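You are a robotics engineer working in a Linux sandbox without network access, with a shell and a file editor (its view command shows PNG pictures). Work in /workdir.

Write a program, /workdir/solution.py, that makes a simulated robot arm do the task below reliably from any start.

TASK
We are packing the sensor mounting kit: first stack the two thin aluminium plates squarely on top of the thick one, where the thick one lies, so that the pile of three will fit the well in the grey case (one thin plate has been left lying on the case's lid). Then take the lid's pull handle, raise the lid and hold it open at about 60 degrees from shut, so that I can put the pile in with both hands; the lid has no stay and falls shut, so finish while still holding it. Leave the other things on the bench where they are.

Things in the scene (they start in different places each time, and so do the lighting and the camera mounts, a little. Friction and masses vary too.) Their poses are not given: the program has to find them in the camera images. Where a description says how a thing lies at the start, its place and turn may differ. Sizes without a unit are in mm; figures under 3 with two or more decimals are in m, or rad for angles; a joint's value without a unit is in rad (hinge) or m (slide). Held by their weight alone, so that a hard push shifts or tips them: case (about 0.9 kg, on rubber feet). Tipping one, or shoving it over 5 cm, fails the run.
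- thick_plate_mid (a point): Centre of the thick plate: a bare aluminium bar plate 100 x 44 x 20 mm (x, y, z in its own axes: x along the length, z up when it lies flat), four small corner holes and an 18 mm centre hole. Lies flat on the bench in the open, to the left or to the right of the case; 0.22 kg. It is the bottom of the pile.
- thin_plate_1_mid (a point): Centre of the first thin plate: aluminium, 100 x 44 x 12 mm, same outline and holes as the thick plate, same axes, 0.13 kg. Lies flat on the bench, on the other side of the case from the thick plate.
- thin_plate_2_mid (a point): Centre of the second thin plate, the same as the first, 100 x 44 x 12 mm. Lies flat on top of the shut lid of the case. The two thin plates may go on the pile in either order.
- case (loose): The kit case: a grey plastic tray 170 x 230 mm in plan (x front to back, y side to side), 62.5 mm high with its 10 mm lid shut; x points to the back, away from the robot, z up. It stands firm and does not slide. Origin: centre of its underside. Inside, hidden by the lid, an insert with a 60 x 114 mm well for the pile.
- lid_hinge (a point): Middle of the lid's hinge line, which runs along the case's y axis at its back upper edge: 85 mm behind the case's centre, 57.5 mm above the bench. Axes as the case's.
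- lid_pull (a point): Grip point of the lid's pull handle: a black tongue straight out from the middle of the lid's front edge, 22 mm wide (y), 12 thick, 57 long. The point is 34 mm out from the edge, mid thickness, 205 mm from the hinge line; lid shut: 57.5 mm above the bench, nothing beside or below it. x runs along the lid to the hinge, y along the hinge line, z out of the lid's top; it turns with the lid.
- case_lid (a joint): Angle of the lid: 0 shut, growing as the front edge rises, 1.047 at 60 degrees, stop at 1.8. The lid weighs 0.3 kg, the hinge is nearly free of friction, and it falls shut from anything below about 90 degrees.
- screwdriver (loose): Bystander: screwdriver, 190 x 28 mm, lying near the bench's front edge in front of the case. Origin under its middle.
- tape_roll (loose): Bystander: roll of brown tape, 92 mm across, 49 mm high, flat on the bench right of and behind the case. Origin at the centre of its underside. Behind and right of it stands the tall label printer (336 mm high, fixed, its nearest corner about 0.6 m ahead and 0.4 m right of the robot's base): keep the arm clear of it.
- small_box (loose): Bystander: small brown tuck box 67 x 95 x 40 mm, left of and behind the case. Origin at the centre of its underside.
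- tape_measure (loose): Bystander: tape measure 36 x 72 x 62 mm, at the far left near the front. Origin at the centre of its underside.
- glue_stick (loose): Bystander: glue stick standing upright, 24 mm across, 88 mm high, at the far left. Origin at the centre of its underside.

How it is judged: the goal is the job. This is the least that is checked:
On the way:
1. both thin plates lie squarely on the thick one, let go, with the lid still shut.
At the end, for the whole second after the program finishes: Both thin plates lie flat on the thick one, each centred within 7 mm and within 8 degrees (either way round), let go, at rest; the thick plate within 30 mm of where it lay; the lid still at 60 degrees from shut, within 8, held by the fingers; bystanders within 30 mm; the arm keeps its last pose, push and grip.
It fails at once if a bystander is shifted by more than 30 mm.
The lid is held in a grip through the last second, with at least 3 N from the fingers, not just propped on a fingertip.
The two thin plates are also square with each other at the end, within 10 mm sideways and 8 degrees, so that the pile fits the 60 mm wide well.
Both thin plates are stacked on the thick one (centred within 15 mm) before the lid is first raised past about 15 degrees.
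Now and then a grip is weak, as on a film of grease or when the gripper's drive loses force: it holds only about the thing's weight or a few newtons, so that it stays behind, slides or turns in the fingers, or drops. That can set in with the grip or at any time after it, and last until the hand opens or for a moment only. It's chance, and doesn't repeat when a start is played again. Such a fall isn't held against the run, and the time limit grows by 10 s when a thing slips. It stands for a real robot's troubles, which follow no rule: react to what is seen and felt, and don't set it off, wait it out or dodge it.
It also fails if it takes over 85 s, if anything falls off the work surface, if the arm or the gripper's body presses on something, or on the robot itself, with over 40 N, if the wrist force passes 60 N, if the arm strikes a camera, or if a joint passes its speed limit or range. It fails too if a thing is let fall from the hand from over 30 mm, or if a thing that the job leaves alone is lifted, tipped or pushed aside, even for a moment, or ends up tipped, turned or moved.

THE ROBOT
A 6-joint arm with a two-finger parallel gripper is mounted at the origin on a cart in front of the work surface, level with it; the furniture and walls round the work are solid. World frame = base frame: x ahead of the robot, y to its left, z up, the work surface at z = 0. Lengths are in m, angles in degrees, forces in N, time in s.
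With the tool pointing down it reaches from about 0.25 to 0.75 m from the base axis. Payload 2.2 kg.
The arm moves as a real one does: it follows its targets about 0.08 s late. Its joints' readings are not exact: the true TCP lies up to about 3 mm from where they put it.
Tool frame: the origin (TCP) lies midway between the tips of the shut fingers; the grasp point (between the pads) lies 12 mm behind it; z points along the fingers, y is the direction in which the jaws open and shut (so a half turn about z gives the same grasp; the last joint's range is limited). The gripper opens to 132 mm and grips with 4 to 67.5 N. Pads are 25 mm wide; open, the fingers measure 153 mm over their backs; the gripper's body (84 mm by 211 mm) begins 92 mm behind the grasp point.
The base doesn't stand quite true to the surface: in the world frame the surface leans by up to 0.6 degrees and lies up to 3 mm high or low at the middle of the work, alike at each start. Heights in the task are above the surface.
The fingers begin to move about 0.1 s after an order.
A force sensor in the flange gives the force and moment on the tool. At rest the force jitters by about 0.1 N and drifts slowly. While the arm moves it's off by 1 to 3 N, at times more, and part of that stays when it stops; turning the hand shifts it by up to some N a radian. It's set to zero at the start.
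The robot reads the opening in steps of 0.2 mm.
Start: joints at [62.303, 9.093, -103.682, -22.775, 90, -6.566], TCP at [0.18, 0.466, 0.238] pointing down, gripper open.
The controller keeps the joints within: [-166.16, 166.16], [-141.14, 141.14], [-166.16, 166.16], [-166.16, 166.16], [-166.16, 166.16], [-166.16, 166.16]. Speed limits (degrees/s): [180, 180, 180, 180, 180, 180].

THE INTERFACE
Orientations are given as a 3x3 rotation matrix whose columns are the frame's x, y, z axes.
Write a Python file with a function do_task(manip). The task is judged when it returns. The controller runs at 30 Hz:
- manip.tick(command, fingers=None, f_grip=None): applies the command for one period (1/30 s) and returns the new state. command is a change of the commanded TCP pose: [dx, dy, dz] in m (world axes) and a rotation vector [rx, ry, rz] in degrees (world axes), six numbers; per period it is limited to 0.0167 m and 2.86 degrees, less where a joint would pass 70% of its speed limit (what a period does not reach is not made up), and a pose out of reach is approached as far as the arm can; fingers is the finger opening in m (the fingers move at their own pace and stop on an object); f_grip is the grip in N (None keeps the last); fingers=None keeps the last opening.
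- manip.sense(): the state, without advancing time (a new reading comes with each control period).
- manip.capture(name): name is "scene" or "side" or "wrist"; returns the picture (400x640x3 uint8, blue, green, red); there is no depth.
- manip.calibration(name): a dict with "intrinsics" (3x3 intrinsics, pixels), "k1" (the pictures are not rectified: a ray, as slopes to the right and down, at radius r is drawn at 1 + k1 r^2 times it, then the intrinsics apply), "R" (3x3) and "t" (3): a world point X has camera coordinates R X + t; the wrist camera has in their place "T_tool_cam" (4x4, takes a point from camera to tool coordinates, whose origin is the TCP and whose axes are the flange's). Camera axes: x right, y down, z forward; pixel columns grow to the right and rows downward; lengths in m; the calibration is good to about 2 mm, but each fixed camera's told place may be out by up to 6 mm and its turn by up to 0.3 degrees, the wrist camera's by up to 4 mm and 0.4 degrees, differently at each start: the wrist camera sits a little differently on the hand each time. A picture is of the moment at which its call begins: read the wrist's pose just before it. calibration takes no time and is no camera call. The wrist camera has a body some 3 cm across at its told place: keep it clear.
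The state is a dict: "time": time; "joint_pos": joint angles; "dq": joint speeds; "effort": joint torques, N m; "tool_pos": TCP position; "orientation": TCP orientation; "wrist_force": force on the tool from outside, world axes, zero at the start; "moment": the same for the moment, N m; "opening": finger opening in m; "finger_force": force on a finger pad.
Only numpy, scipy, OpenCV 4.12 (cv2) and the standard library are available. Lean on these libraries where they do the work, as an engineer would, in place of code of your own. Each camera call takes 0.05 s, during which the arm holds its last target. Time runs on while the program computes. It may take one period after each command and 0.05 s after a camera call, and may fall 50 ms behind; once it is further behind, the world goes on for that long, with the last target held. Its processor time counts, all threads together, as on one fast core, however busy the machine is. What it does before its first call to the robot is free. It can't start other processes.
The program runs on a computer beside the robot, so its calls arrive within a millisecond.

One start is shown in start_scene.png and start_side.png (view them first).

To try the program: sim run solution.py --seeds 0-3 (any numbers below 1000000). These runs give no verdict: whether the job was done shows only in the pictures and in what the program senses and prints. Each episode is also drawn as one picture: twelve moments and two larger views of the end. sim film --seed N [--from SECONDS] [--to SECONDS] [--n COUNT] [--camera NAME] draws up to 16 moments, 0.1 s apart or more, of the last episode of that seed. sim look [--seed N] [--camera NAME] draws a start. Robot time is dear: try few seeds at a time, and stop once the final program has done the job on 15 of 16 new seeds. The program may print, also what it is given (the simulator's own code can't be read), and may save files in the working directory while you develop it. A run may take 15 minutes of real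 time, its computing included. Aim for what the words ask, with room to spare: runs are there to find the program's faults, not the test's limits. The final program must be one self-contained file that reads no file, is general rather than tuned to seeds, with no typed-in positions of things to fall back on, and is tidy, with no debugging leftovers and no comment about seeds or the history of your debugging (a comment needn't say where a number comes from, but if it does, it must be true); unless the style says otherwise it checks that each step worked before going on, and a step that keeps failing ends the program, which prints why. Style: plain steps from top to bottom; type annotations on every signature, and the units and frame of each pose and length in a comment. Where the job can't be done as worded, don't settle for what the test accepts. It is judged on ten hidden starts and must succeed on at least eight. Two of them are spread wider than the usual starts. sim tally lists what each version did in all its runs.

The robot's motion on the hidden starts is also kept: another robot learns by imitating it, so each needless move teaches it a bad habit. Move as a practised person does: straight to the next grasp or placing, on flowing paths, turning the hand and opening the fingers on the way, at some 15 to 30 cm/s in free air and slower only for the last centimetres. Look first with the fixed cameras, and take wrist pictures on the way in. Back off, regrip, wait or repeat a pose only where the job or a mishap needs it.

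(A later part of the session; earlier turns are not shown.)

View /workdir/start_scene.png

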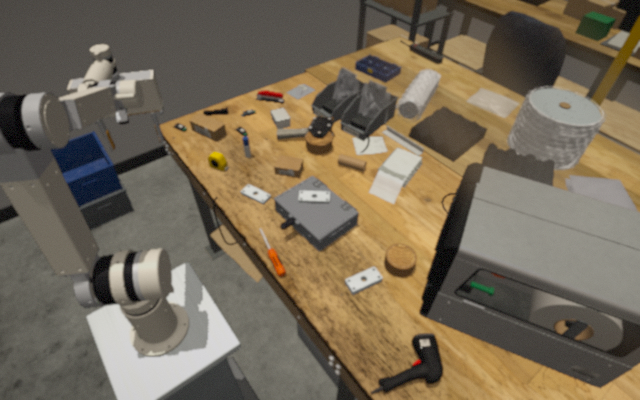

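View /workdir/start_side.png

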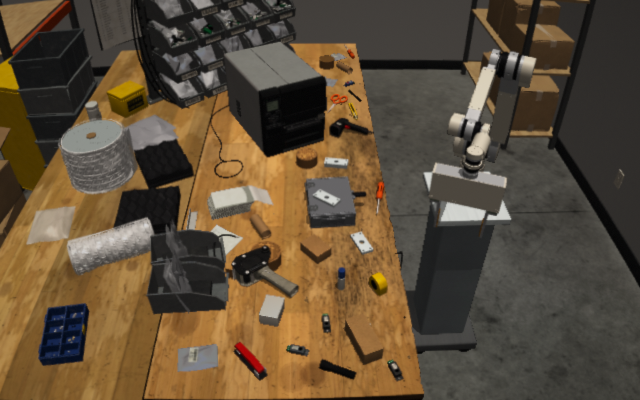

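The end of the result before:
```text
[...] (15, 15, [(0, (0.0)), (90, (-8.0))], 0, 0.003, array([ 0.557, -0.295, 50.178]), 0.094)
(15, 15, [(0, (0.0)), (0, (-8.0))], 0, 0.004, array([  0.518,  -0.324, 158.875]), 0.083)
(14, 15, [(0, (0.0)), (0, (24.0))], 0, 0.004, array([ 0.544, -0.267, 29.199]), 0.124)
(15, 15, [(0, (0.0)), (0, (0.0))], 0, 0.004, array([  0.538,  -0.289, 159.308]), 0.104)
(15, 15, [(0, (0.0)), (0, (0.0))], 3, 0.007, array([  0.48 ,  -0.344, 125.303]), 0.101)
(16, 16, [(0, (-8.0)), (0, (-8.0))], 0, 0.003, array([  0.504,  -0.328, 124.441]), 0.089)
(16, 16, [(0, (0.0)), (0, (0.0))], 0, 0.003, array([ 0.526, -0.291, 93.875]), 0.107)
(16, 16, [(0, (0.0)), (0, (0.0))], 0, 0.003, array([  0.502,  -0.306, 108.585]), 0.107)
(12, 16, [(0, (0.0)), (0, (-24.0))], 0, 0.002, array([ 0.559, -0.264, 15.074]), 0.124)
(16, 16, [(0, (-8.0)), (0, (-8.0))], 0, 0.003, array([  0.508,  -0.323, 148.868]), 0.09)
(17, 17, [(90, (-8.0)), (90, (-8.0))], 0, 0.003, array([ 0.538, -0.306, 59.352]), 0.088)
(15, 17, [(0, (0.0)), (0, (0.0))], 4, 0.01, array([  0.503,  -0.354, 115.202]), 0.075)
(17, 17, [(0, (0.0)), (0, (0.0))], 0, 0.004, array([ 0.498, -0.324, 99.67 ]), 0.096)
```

```bash
cd /workdir && sim run dev.py --seeds 108,25 2>&1 | cut -c1-200 | tail -70
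```

```text
seed 108: ran (19.27 s, 0.39 s of it while the program computed)
  peaks (forces smoothed over 0.04 s; joint_speed as a share of its limit): {'wrist_N': 9.03, 'joint_speed': 0.52}
  printed:
    0.47 survey [697.6 -64.8 60.4 2.0 0.0 0.0] [486.0 201.8 12.0 95.9 0.0 0.0] [618.2 -33.6 74.5 33.6 -0.0 0.0] [499.1 -330.3 20.0 51.7 -0.0 -0.0] -0.6799305427698963
    0.47 plan 6 -38 -8.0 90
    2.15 plate [484.9 198.4 12.4 -83.3 -0.0 -0.0] sup 1.00 seen 1.00 [-1.1 -3.3 0.0 0.8 -0.0 -0.0]
    5.47 held [491.2 -174.0 118.2 -115.2 -0.1 -0.1] sup 0.89 seen 0.88 [-0.6 0.0 8.0 -90.0 -0.0 -8.1]
    6.83 contact [0.3 -0.1 1.0 -0.0 -0.2 -0.0]
    7.08 stacked [500.8 -337.0 35.8 -128.0 -0.0 0.0] sup 0.76 seen 1.00 [-0.1 0.6 0.7 -0.0 -0.0 0.0]
    7.0 s: a thin plate lies on the pile, 0.6 mm off its centre
    7.08 plan -56 -38 -8.0 90
    8.83 plate [620.7 -33.7 76.8 -145.8 0.0 -0.0] sup 0.91 seen 0.86 [2.5 -0.1 0.0 0.5 0.0 -0.0]
    11.05 held [542.5 -227.2 113.6 -133.4 -0.3 -0.5] sup 0.78 seen 0.89 [0.9 0.0 6.3 -90.0 0.0 -8.2]
    12.15 contact [1.0 0.8 1.6 0.1 -0.2 -0.0]
    12.40 stacked [501.1 -336.4 47.7 -127.9 -0.0 0.0] sup 0.74 seen 1.00 [-0.8 0.5 0.5 0.0 -0.0 0.0]
    12.3 s: a thin plate lies on the pile, 0.9 mm off its centre
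    14.02 shut lid [697.9 -65.4 60.3 2.7 -0.1 -0.1] sup 0.87 seen 0.73 [0.3 -0.6 -0.0 0.7 -0.1 -0.1]
    17.87 open [698.1 -64.7 62.4 3.0 59.2 -0.2] sup 0.75 seen 0.54 [0.2 0.7 2.1 0.3 59.2 -0.2]
    holding the lid at 59.6 degrees with 40 N
    saved 38
seed 25: ran (25.28 s, 0.48 s of it while the program computed)
  peaks (forces smoothed over 0.04 s; joint_speed as a share of its limit): {'wrist_N': 7.19, 'joint_speed': 0.45}
  printed:
    0.58 survey [637.7 -59.7 60.0 10.7 0.0 0.0] [501.1 437.7 20.0 89.1 -0.0 -0.0] [574.7 -79.3 74.5 50.5 -0.0 -0.0] [529.8 -312.4 12.0 67.0 -0.0 -0.0] 0.6862278949490106
    0.58 plan 50 89 0.0 0
    3.23 plate [581.5 -76.6 76.8 51.2 0.0 -0.0] sup 0.83 seen 0.84 [6.8 2.7 0.0 0.7 0.0 -0.0]
    5.98 lookout [-35.0 0.0 10.0 0.0 0.0 0.0]
    6.53 held [500.6 400.4 130.5 88.4 -0.0 -0.1] sup 0.78 seen 0.85 [0.7 0.0 9.4 -0.1 0.2 0.0]
    7.80 contact [0.5 1.0 0.7 0.0 -0.2 -0.1]
    8.05 stacked [504.6 440.7 32.3 90.6 -0.0 0.0] sup 0.83 seen 1.00 [1.3 -0.8 1.1 0.2 -0.0 0.0]
    8.0 s: a thin plate lies on the pile, 1.5 mm off its centre
    8.05 plan -23 0 -8.0 90
    11.35 plate [538.2 -313.2 15.2 -113.1 -0.0 -0.0] sup 0.91 seen 0.99 [8.4 -0.8 0.0 -0.0 -0.0 -0.0]
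    15.60 held [507.4 323.7 119.3 -93.3 0.3 0.0] sup 0.80 seen 0.88 [0.1 0.2 8.2 -90.0 0.3 -8.1]
    16.73 contact [0.7 0.4 1.4 -0.0 -0.2 0.0]
    16.98 stacked [504.7 440.1 44.4 -89.4 -0.0 -0.1] sup 0.73 seen 1.00 [-0.6 0.8 1.1 0.2 -0.0 -0.1]
    16.9 s: a thin plate lies on the pile, 1.0 mm off its centre
    20.03 shut lid [643.4 -57.1 60.0 11.1 0.0 -0.0] sup 0.71 seen 0.68 [5.7 2.6 0.0 0.3 0.0 -0.0]
    23.95 open [643.1 -56.5 60.4 11.4 59.5 -0.0] sup 0.87 seen 0.49 [-0.4 0.5 0.3 0.3 59.5 -0.0]
    holding the lid at 59.5 degrees with 40 N
    saved 39
seed 25 drawn, picture: /workdir/pics/film_85_25.png
seed 108 drawn, picture: /workdir/pics/film_85_108.png
2 run
```

View /workdir/pics/film_85_108.png

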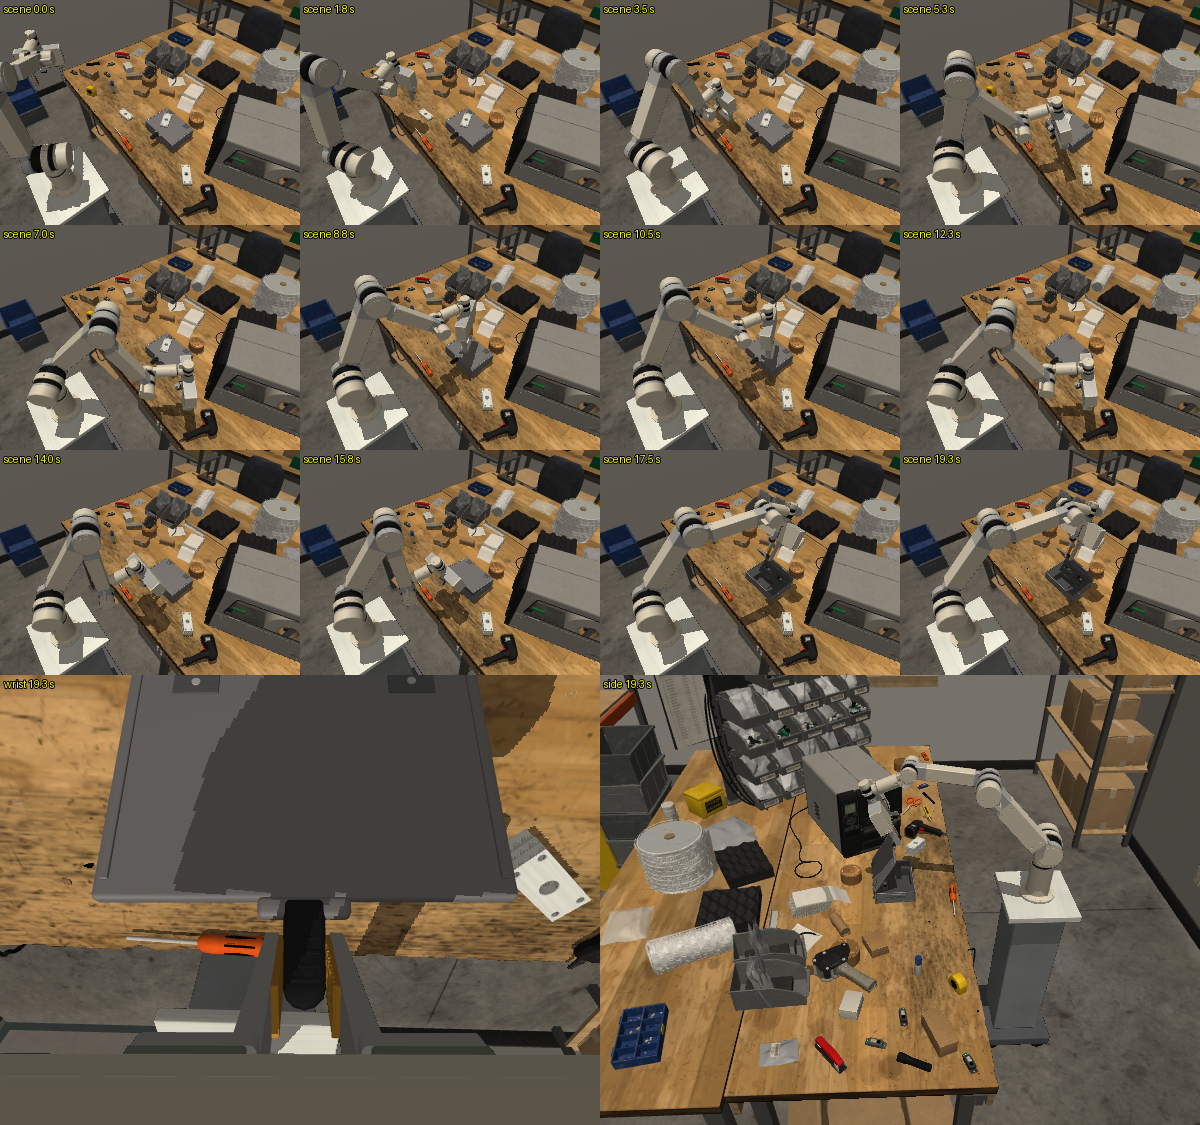

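```bash
cd /workdir && grep -n "log(" solution.py; md5sum solution.py; sim run solution.py --seeds 116-123 2>&1 | cut -c1-200
```

```text
cb6433be7f12d26d29ac06e973cd31f3  solution.py
seed 116: ran (20.77 s, 0.31 s of it while the program computed)
  peaks (forces smoothed over 0.04 s; joint_speed as a share of its limit): {'wrist_N': 7.68, 'joint_speed': 0.53}
  printed:
    8.1 s: a thin plate lies on the pile, 1.2 mm off its centre
    13.7 s: a thin plate lies on the pile, 1.0 mm off its centre
    holding the lid at 59.2 degrees with 40 N
seed 117: ran (22.72 s, 0.24 s of it while the program computed)
  peaks (forces smoothed over 0.04 s; joint_speed as a share of its limit): {'wrist_N': 6.68, 'joint_speed': 0.52}
  printed:
    7.4 s: a thin plate lies on the pile, 2.0 mm off its centre
    15.4 s: a thin plate lies on the pile, 1.7 mm off its centre
    holding the lid at 59.6 degrees with 40 N
seed 118: ran (18.1 s, 0.15 s of it while the program computed)
  peaks (forces smoothed over 0.04 s; joint_speed as a share of its limit): {'wrist_N': 6.91, 'joint_speed': 0.51}
  printed:
    6.3 s: a thin plate lies on the pile, 1.2 mm off its centre
    11.3 s: a thin plate lies on the pile, 1.4 mm off its centre
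    holding the lid at 59.0 degrees with 40 N
seed 119: ran (22.14 s, 0.29 s of it while the program computed)
  peaks (forces smoothed over 0.04 s; joint_speed as a share of its limit): {'wrist_N': 6.72, 'joint_speed': 0.49}
  printed:
    6.6 s: a thin plate lies on the pile, 1.6 mm off its centre
    15.0 s: a thin plate lies on the pile, 1.3 mm off its centre
    holding the lid at 59.3 degrees with 40 N
seed 120: ran (22.37 s, 0.2 s of it while the program computed)
  peaks (forces smoothed over 0.04 s; joint_speed as a share of its limit): {'wrist_N': 6.15, 'joint_speed': 0.46}
  printed:
    6.9 s: a thin plate lies on the pile, 1.2 mm off its centre
    14.8 s: a thin plate lies on the pile, 1.1 mm off its centre
    holding the lid at 59.2 degrees with 40 N
seed 121: ran (22.33 s, 0.25 s of it while the program computed)
  peaks (forces smoothed over 0.04 s; joint_speed as a share of its limit): {'wrist_N': 5.88, 'joint_speed': 0.51}
  printed:
    6.7 s: a thin plate lies on the pile, 1.7 mm off its centre
    15.1 s: a thin plate lies on the pile, 1.5 mm off its centre
    holding the lid at 59.5 degrees with 40 N
seed 122: ran (19.88 s, 0.27 s of it while the program computed)
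  peaks (forces smoothed over 0.04 s; joint_speed as a share of its limit): {'wrist_N': 6.97, 'joint_speed': 0.43}
  printed:
    8.0 s: a thin plate lies on the pile, 1.4 mm off its centre
    13.3 s: a thin plate lies on the pile, 1.3 mm off its centre
    holding the lid at 59.4 degrees with 40 N
seed 123: ran (22.24 s, 0.28 s of it while the program computed)
  peaks (forces smoothed over 0.04 s; joint_speed as a share of its limit): {'wrist_N': 6.79, 'joint_speed': 0.56}
  printed:
    6.7 s: a thin plate lies on the pile, 2.4 mm off its centre
    15.1 s: a thin plate lies on the pile, 1.1 mm off its centre
    holding the lid at 59.5 degrees with 40 N
seed 116 drawn, picture: /workdir/pics/film_93_116.png
seed 117 drawn, picture: /workdir/pics/film_93_117.png
seed 118 drawn, picture: /workdir/pics/film_93_118.png
seed 119 drawn, picture: /workdir/pics/film_93_119.png
seed 120 drawn, picture: /workdir/pics/film_93_120.png
seed 121 drawn, picture: /workdir/pics/film_93_121.png
seed 122 drawn, picture: /workdir/pics/film_93_122.png
seed 123 drawn, picture: /workdir/pics/film_93_123.png
8 run
```

```bash
cd /workdir && sim run solution.py --seeds 124-131 2>&1 | cut -c1-200
```

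```text
seed 124: ran (19.63 s, 0.38 s of it while the program computed)
  peaks (forces smoothed over 0.04 s; joint_speed as a share of its limit): {'wrist_N': 7.2, 'joint_speed': 0.5}
  printed:
    7.4 s: a thin plate lies on the pile, 1.8 mm off its centre
    12.4 s: a thin plate lies on the pile, 1.2 mm off its centre
    holding the lid at 59.4 degrees with 40 N
seed 125: ran (21.97 s, 0.19 s of it while the program computed)
  peaks (forces smoothed over 0.04 s; joint_speed as a share of its limit): {'wrist_N': 7.34, 'joint_speed': 0.43}
  printed:
    5.9 s: a thin plate lies on the pile, 1.2 mm off its centre
    14.8 s: a thin plate lies on the pile, 1.5 mm off its centre
    holding the lid at 59.1 degrees with 40 N
seed 126: ran (23.64 s, 0.39 s of it while the program computed)
  peaks (forces smoothed over 0.04 s; joint_speed as a share of its limit): {'wrist_N': 7.72, 'joint_speed': 0.55}
  printed:
    7.8 s: a thin plate lies on the pile, 1.7 mm off its centre
    16.0 s: a thin plate lies on the pile, 1.3 mm off its centre
    holding the lid at 59.1 degrees with 40 N
seed 127: ran (23.37 s, 0.2 s of it while the program computed)
  peaks (forces smoothed over 0.04 s; joint_speed as a share of its limit): {'wrist_N': 10.27, 'joint_speed': 0.51}
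  printed:
    7.3 s: a thin plate lies on the pile, 2.1 mm off its centre
    15.6 s: a thin plate lies on the pile, 1.7 mm off its centre
    holding the lid at 59.4 degrees with 40 N
seed 128: ran (21.12 s, 0.18 s of it while the program computed)
  peaks (forces smoothed over 0.04 s; joint_speed as a share of its limit): {'wrist_N': 6.35, 'joint_speed': 0.5}
  printed:
    plate: it slipped out of the fingers
    the plate is not squarely on the pile; taking it again
    9.1 s: a thin plate lies on the pile, 1.2 mm off its centre
    14.4 s: a thin plate lies on the pile, 1.7 mm off its centre
    holding the lid at 58.9 degrees with 40 N
seed 129: ran (19.85 s, 0.1 s of it while the program computed)
  peaks (forces smoothed over 0.04 s; joint_speed as a share of its limit): {'wrist_N': 7.96, 'joint_speed': 0.46}
  printed:
    6.7 s: a thin plate lies on the pile, 0.8 mm off its centre
    12.8 s: a thin plate lies on the pile, 1.1 mm off its centre
    holding the lid at 59.9 degrees with 40 N
seed 130: ran (22.67 s, 0.25 s of it while the program computed)
  peaks (forces smoothed over 0.04 s; joint_speed as a share of its limit): {'wrist_N': 8.13, 'joint_speed': 0.54}
  printed:
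    6.8 s: a thin plate lies on the pile, 1.4 mm off its centre
    15.3 s: a thin plate lies on the pile, 1.4 mm off its centre
    holding the lid at 59.3 degrees with 40 N
seed 131: ran (22.63 s, 0.22 s of it while the program computed)
  peaks (forces smoothed over 0.04 s; joint_speed as a share of its limit): {'wrist_N': 7.19, 'joint_speed': 0.55}
  printed:
    7.4 s: a thin plate lies on the pile, 2.1 mm off its centre
    15.3 s: a thin plate lies on the pile, 1.8 mm off its centre
    holding the lid at 59.1 degrees with 40 N
seed 124 drawn, picture: /workdir/pics/film_101_124.png
seed 125 drawn, picture: /workdir/pics/film_101_125.png
seed 126 drawn, picture: /workdir/pics/film_101_126.png
seed 127 drawn, picture: /workdir/pics/film_101_127.png
seed 128 drawn, picture: /workdir/pics/film_101_128.png
seed 129 drawn, picture: /workdir/pics/film_101_129.png
seed 130 drawn, picture: /workdir/pics/film_101_130.png
seed 131 drawn, picture: /workdir/pics/film_101_131.png
8 run
```

```bash
cd /workdir && python3 - <<'E'
import cv2,numpy as np,glob
for name,k,ss in (('a.png',93,range(116,124)),('b.png',101,range(124,132))):
    t=[]
    for s in ss:
        im=cv2.imread(f'pics/film_{k}_{s}.png')
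        first=cv2.resize(im[50:225,60:235],(300,300)); last=cv2.resize(im[500:675,960:1135],(300,300)); side=im[740:1040,800:1060]
        r=np.hstack([first,last,side]); cv2.putText(r,str(s),(5,290),0,.7,(0,255,255),2); t.append(r)
    cv2.imwrite(name,np.vstack([np.hstack(t[i:i+2]) for i in range(0,8,2)]))
E
sim tally | tail -12; md5sum solution.py; python3 -m pyflakes solution.py 2>&1 | head -5; grep -nE "open\(|seed|pickle" solution.py
```

View /workdir/a.png

View /workdir/b.png

```text
version 6, dev.py: 6 runs, on seeds 11,15,24-27; peak wrist force 12 N, highest fall 0 mm, largest shift of a thing to be left alone 0 mm
version 7, dev.py: 4 runs, on seeds 2,11,15,26; peak wrist force 11 N, highest fall 0 mm, largest shift of a thing to be left alone 0 mm
version 8, devi.py: 2 runs, on seeds 30-31; peak wrist force 37 N, highest fall 70 mm, largest shift of a thing to be left alone 2 mm
version 9, devi.py: 1 runs, on seeds 31; peak wrist force 36 N, highest fall 68 mm, largest shift of a thing to be left alone 111 mm
version 10, devi.py: 4 runs, on seeds 32-35; peak wrist force 39 N, highest fall 69 mm, largest shift of a thing to be left alone 1 mm
version 11, devi.py: 1 runs, on seeds 31; peak wrist force 7 N, highest fall 0 mm, largest shift of a thing to be left alone 0 mm
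version 12, devi.py: 2 runs, on seeds 32-33; peak wrist force 8 N, highest fall 54 mm, largest shift of a thing to be left alone 3 mm
version 13, solution.py: 16 runs, on seeds 100-115; peak wrist force 13 N, highest fall 0 mm, largest shift of a thing to be left alone 0 mm
version 14, dev.py: 1 runs, on seeds 108; peak wrist force 4 N, highest fall 0 mm, largest shift of a thing to be left alone 0 mm
version 15, dev.py: 2 runs, on seeds 25,108; peak wrist force 41 N, highest fall 0 mm, largest shift of a thing to be left alone 0 mm
version 16, dev.py: 2 runs, on seeds 25,108; peak wrist force 9 N, highest fall 0 mm, largest shift of a thing to be left alone 0 mm
version 17, solution.py as it stands: 16 runs, on seeds 116-131; peak wrist force 10 N, highest fall 0 mm, largest shift of a thing to be left alone 0 mm
cb6433be7f12d26d29ac06e973cd31f3  solution.py
```

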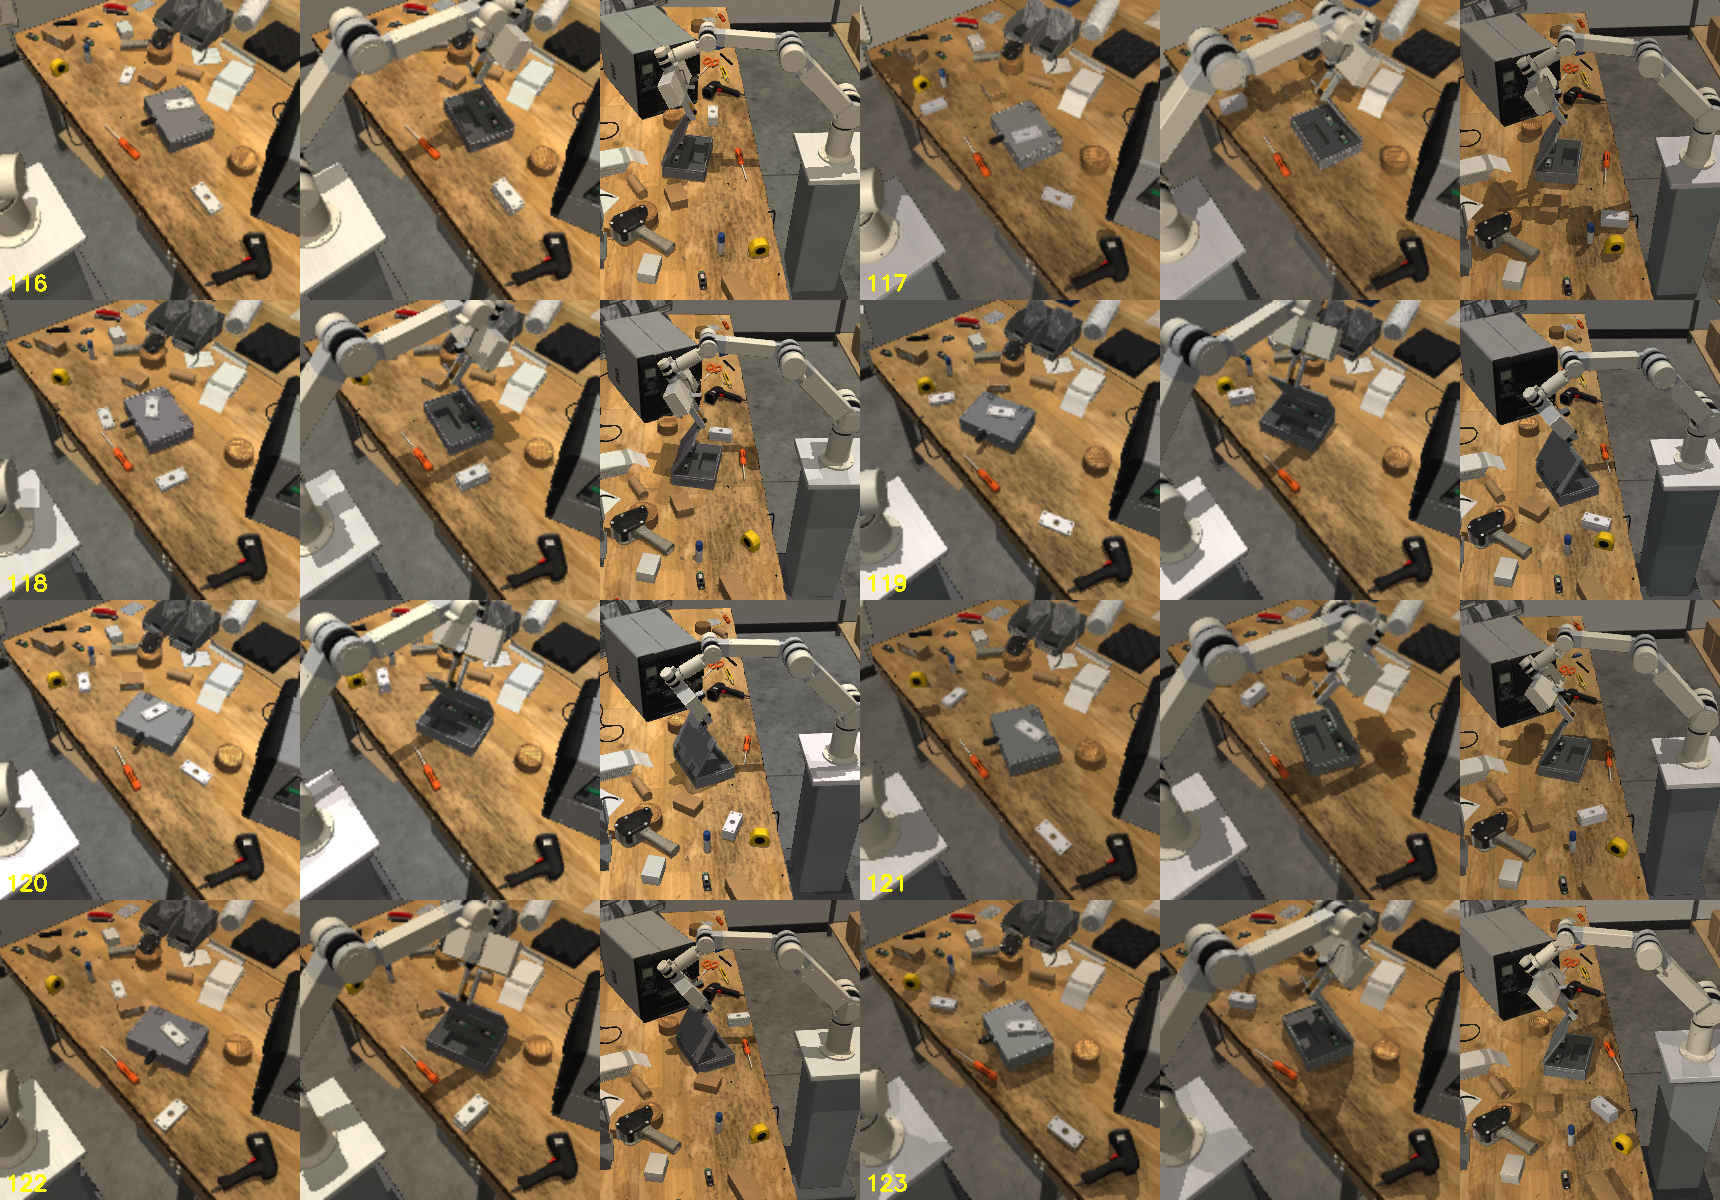

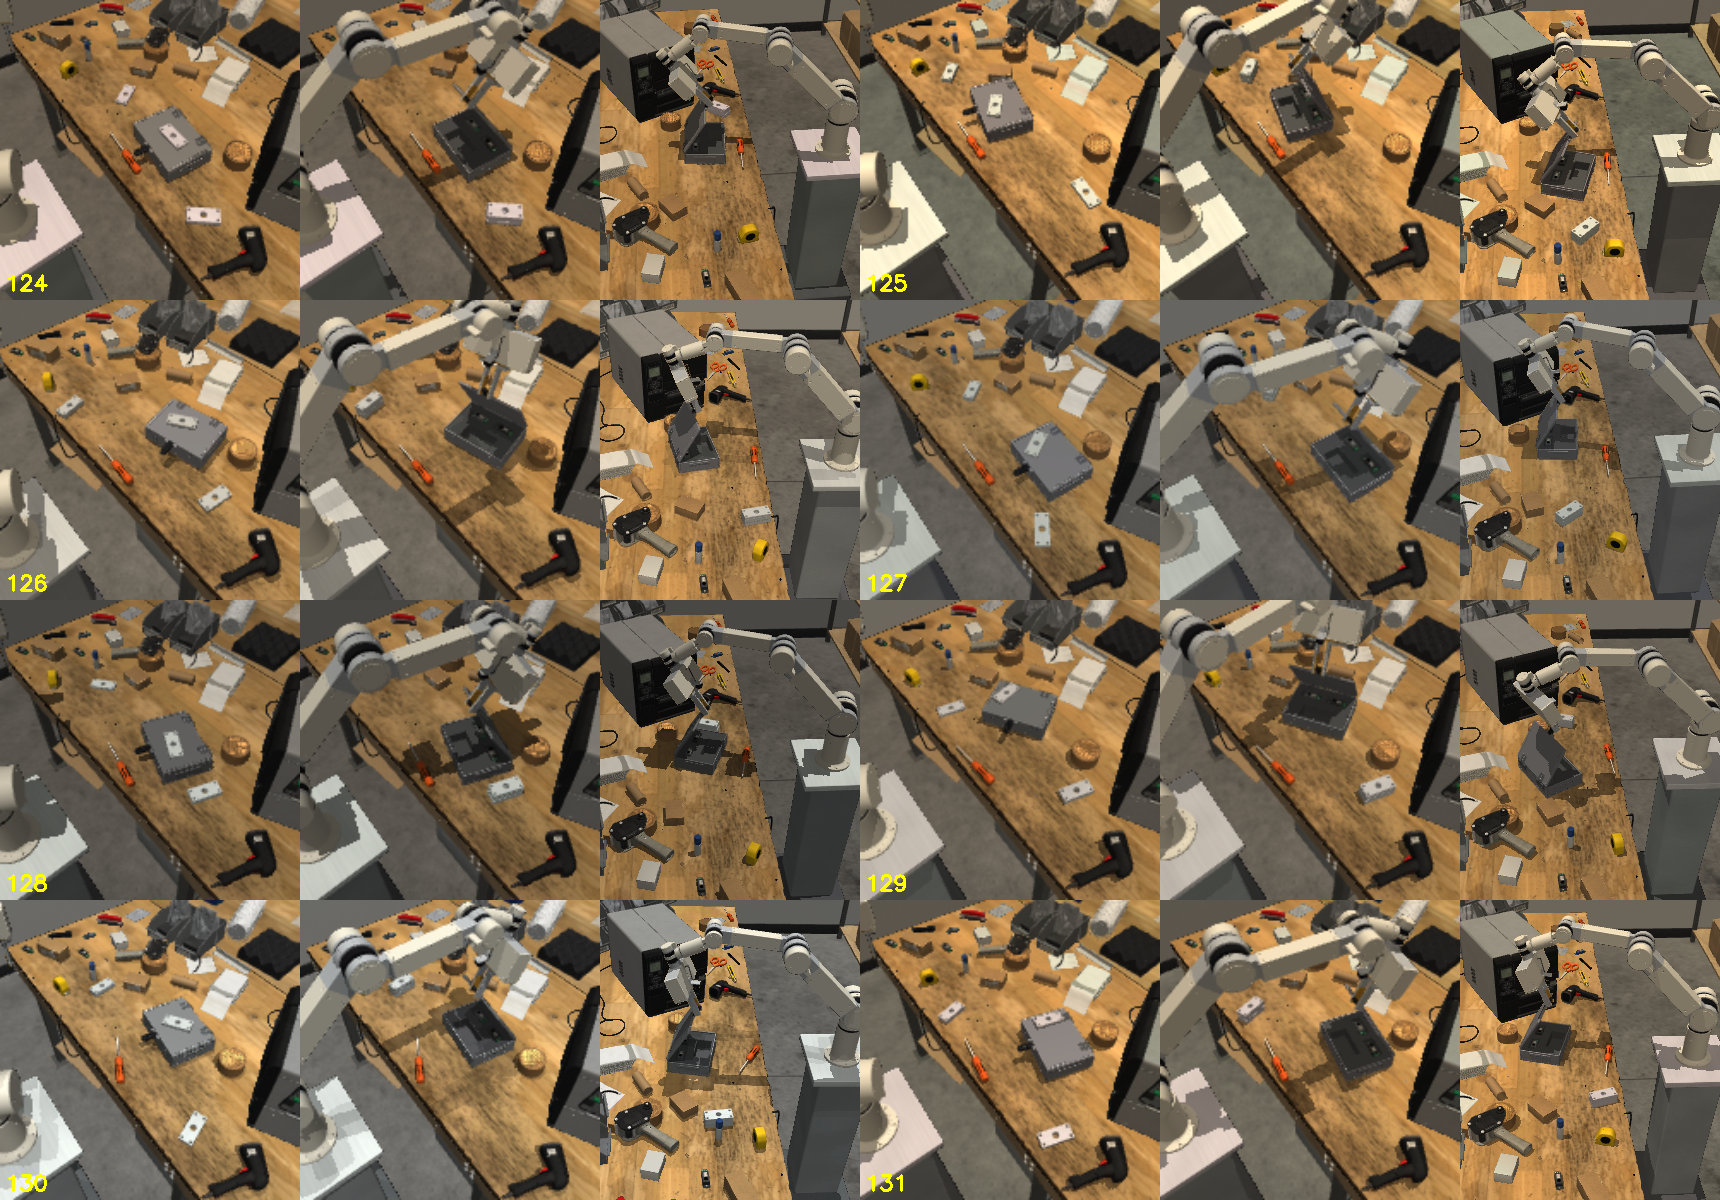

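```bash
cd /workdir && sim tally | head -8
```

```text
versions 1-5: 44 runs
version 6, dev.py: 6 runs, on seeds 11,15,24-27; peak wrist force 12 N, highest fall 0 mm, largest shift of a thing to be left alone 0 mm
version 7, dev.py: 4 runs, on seeds 2,11,15,26; peak wrist force 11 N, highest fall 0 mm, largest shift of a thing to be left alone 0 mm
version 8, devi.py: 2 runs, on seeds 30-31; peak wrist force 37 N, highest fall 70 mm, largest shift of a thing to be left alone 2 mm
version 9, devi.py: 1 runs, on seeds 31; peak wrist force 36 N, highest fall 68 mm, largest shift of a thing to be left alone 111 mm
version 10, devi.py: 4 runs, on seeds 32-35; peak wrist force 39 N, highest fall 69 mm, largest shift of a thing to be left alone 1 mm
version 11, devi.py: 1 runs, on seeds 31; peak wrist force 7 N, highest fall 0 mm, largest shift of a thing to be left alone 0 mm
version 12, devi.py: 2 runs, on seeds 32-33; peak wrist force 8 N, highest fall 54 mm, largest shift of a thing to be left alone 3 mm
```

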